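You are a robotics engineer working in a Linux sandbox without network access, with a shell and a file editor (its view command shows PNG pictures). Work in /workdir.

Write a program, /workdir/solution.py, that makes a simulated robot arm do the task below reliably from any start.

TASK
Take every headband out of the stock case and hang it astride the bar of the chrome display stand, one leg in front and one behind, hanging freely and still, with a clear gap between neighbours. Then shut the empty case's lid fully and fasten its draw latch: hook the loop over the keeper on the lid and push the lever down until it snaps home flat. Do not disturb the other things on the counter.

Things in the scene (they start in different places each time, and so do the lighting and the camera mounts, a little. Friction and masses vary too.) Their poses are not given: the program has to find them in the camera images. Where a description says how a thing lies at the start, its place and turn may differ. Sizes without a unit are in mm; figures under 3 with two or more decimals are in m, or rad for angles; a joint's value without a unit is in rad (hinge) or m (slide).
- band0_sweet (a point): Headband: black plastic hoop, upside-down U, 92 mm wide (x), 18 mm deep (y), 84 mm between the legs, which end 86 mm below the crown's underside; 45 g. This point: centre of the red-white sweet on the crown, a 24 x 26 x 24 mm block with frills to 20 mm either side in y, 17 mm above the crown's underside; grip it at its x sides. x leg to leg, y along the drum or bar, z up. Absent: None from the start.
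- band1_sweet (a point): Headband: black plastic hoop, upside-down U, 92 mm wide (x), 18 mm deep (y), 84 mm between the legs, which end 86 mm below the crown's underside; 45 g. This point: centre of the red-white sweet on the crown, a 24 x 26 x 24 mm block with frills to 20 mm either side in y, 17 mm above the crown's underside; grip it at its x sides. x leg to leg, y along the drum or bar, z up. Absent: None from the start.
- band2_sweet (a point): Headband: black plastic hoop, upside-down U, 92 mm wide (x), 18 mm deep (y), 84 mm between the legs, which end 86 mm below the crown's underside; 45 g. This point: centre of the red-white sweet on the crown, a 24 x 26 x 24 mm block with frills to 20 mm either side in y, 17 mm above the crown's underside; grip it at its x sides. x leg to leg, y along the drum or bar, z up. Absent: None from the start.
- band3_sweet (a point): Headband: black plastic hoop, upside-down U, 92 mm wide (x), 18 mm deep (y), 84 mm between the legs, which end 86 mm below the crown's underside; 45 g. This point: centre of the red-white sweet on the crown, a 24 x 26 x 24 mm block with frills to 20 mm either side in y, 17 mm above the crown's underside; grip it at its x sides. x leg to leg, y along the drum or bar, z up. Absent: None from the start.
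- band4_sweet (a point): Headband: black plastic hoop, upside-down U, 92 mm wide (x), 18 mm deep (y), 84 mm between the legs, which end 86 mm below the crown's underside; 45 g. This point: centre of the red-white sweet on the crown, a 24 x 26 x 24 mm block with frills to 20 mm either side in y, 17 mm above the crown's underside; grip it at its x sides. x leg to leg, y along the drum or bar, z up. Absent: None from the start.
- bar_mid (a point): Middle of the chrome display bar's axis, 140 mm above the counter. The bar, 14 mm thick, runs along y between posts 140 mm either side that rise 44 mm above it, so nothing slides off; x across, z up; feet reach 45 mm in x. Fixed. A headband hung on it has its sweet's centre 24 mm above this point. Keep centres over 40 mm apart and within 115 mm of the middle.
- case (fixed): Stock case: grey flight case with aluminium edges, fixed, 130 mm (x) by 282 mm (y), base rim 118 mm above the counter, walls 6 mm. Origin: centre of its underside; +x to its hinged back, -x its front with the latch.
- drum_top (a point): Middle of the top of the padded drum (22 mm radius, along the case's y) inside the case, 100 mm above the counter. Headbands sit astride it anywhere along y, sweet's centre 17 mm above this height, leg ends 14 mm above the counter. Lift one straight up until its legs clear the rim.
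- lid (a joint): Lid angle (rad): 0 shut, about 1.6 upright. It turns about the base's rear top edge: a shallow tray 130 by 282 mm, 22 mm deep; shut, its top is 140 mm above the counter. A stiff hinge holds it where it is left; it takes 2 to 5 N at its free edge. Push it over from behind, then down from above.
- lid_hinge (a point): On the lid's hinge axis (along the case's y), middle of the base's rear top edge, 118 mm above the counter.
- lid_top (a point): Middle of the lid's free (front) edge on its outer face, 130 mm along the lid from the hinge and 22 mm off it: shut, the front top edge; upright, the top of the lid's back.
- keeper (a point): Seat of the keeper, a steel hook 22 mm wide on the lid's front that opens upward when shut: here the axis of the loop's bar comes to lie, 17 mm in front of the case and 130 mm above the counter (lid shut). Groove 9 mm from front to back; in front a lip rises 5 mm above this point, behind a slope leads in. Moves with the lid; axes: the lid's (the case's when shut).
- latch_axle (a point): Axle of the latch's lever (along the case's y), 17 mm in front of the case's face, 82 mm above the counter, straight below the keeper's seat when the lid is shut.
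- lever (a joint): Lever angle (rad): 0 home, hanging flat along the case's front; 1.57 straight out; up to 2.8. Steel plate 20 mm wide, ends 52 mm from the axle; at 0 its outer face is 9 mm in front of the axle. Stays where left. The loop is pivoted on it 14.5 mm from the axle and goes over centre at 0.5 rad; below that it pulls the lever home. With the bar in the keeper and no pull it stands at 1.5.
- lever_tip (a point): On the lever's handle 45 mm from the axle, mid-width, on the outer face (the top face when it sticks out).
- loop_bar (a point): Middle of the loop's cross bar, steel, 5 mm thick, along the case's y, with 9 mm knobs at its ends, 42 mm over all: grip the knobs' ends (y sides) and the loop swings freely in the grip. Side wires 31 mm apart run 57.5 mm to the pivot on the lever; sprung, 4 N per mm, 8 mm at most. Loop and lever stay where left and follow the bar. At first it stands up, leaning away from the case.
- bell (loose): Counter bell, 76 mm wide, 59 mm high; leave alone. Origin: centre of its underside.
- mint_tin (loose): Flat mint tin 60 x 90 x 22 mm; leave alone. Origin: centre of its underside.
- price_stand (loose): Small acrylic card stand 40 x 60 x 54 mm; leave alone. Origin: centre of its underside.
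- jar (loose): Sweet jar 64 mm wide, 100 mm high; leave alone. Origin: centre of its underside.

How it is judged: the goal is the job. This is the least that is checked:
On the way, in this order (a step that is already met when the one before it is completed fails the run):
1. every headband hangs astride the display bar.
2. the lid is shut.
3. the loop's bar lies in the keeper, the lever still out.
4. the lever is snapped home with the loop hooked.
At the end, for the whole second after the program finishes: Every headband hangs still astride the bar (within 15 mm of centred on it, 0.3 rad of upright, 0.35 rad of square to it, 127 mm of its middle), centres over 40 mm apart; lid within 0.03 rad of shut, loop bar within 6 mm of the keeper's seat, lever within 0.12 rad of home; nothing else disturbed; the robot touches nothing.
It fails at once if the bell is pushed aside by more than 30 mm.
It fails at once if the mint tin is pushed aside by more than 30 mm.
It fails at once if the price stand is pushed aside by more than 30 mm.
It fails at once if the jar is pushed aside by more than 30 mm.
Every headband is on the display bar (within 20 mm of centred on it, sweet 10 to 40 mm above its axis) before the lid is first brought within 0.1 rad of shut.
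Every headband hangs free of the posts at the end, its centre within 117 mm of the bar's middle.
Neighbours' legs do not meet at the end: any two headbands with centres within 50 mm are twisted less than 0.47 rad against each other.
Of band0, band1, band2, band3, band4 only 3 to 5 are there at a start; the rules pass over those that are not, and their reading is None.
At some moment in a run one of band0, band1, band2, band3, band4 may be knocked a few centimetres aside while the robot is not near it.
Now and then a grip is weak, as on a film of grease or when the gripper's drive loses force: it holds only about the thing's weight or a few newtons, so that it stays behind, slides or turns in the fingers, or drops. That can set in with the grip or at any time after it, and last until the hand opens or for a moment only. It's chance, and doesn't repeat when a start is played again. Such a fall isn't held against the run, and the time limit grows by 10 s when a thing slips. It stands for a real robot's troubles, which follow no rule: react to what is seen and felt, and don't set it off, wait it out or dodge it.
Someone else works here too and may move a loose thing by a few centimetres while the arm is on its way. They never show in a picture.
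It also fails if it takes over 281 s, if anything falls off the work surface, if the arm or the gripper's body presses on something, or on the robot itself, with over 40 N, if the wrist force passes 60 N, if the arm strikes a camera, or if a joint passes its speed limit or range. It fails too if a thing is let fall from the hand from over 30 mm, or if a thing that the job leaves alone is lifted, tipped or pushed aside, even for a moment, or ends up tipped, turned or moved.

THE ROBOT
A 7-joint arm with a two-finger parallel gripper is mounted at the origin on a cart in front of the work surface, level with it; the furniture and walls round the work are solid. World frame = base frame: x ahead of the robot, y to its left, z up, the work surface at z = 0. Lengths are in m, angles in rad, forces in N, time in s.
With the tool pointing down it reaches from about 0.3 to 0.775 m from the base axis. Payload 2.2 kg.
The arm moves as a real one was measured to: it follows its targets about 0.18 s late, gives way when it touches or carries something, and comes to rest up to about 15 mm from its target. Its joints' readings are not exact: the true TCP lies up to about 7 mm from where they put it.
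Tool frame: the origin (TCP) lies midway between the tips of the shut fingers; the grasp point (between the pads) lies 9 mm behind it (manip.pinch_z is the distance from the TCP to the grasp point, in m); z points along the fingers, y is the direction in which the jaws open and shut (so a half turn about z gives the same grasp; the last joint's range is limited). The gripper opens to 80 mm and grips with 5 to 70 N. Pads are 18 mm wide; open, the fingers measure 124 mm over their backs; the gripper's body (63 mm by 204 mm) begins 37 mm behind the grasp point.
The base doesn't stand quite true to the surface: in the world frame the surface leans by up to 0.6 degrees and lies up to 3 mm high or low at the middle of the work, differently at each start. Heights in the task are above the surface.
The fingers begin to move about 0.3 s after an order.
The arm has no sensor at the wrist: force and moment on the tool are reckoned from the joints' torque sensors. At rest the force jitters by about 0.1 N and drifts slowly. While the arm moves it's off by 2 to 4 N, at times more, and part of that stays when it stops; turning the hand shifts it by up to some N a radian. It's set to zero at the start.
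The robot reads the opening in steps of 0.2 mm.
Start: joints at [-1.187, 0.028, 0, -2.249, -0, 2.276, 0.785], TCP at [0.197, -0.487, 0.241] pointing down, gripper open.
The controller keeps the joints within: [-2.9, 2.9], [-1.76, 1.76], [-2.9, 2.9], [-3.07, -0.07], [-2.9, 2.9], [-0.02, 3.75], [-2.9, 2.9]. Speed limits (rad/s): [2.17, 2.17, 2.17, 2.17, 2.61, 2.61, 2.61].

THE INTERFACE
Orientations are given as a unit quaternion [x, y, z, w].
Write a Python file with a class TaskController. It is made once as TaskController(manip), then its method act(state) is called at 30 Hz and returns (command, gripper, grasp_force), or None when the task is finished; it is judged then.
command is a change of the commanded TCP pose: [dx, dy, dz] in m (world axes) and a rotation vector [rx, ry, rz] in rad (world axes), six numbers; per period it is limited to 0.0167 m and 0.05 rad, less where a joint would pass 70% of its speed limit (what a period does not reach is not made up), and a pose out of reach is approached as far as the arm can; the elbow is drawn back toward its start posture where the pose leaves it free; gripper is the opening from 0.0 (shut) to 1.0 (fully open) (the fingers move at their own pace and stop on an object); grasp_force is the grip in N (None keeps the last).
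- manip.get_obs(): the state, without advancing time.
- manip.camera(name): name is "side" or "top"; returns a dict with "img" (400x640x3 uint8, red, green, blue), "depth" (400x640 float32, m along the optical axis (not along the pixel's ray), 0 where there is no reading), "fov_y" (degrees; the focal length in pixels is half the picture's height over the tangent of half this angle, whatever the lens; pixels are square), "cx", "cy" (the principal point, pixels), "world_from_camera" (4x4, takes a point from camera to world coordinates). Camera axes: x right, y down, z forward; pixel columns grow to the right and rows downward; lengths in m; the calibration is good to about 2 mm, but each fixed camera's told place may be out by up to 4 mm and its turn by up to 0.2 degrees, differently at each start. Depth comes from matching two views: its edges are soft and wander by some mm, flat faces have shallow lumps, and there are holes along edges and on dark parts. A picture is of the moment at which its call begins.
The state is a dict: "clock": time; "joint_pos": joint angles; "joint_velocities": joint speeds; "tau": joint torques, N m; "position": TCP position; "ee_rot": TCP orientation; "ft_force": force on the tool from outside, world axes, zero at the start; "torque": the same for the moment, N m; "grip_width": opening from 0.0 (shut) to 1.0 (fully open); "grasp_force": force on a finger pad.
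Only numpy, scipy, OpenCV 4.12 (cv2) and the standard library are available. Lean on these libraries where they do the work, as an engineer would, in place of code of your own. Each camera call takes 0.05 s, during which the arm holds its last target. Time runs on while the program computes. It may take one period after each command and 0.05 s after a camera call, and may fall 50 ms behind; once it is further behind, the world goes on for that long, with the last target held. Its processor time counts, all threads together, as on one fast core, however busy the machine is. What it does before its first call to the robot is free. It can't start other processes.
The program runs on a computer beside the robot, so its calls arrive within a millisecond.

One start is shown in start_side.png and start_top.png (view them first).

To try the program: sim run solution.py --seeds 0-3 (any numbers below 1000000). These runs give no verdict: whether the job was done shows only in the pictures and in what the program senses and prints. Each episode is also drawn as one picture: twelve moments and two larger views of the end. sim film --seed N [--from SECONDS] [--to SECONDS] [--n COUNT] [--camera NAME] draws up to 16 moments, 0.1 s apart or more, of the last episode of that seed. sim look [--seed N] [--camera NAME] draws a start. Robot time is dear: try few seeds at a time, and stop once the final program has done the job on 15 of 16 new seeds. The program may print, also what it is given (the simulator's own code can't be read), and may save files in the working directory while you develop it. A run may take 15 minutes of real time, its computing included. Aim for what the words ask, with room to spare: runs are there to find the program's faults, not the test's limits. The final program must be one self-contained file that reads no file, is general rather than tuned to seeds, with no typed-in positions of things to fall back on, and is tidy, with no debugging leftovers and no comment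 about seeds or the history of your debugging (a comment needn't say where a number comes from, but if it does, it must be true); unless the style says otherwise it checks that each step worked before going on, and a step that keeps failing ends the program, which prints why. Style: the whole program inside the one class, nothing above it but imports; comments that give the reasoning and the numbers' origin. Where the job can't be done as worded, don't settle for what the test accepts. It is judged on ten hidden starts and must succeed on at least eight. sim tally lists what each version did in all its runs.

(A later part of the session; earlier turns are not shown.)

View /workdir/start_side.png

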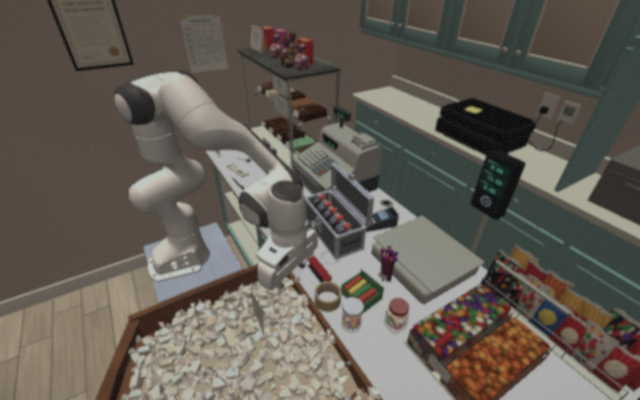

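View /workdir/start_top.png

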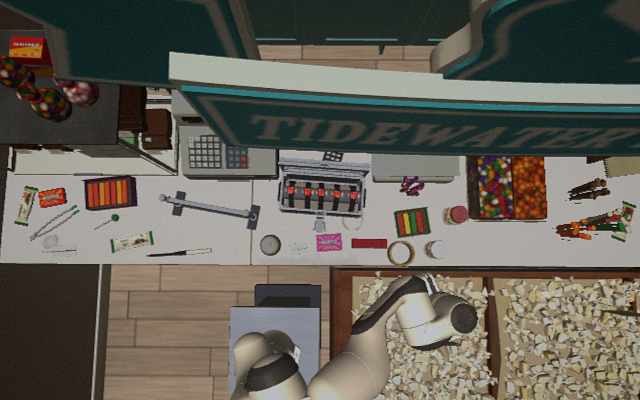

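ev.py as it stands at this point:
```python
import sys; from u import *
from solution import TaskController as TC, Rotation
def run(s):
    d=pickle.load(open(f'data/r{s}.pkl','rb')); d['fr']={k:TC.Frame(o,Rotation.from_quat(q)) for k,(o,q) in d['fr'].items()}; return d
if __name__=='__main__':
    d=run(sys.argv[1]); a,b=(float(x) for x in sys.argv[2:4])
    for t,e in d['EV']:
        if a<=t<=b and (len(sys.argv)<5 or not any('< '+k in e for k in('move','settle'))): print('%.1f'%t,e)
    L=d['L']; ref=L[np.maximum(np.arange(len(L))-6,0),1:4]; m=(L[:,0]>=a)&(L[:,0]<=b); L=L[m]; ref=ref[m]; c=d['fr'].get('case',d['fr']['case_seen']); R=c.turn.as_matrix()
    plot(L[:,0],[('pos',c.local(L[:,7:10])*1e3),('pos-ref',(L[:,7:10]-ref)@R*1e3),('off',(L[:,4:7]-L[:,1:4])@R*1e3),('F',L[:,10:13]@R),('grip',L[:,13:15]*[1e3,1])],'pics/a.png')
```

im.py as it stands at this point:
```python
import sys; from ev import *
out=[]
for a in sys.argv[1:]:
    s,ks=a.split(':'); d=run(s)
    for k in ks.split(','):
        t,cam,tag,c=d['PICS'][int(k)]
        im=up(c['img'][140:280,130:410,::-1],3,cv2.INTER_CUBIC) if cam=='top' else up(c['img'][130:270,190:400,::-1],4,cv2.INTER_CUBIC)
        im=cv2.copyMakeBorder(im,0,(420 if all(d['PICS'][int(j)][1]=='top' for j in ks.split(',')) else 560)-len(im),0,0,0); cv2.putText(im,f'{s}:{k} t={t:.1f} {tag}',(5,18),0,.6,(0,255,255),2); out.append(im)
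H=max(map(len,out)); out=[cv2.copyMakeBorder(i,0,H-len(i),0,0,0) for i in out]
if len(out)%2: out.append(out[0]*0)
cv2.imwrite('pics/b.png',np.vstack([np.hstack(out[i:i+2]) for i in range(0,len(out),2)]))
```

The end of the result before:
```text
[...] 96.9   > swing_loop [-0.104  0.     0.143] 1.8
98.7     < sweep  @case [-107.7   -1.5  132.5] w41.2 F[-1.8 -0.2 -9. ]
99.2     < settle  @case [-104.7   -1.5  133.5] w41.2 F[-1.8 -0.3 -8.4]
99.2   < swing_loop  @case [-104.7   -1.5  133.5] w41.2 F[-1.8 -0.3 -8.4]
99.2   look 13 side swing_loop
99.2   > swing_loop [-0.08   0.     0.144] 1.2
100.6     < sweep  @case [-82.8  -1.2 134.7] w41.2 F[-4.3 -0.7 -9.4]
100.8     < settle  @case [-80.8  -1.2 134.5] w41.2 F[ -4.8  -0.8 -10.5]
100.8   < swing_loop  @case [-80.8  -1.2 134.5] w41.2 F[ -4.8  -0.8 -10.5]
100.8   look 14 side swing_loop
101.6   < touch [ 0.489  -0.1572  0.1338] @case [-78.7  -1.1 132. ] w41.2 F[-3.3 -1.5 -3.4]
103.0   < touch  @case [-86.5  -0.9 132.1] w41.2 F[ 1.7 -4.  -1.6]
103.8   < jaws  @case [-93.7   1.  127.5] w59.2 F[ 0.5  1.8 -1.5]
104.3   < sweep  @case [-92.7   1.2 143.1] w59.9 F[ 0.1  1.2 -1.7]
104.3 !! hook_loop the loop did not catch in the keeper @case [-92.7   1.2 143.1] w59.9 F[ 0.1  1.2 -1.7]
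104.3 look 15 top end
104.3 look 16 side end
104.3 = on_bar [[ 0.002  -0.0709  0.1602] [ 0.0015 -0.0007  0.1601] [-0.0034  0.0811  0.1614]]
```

```bash
cd /workdir; python3 ev.py 2 86 105 >/dev/null; python3 im.py 2:11,13,14,15
```

View /workdir/pics/a.png

View /workdir/pics/b.png

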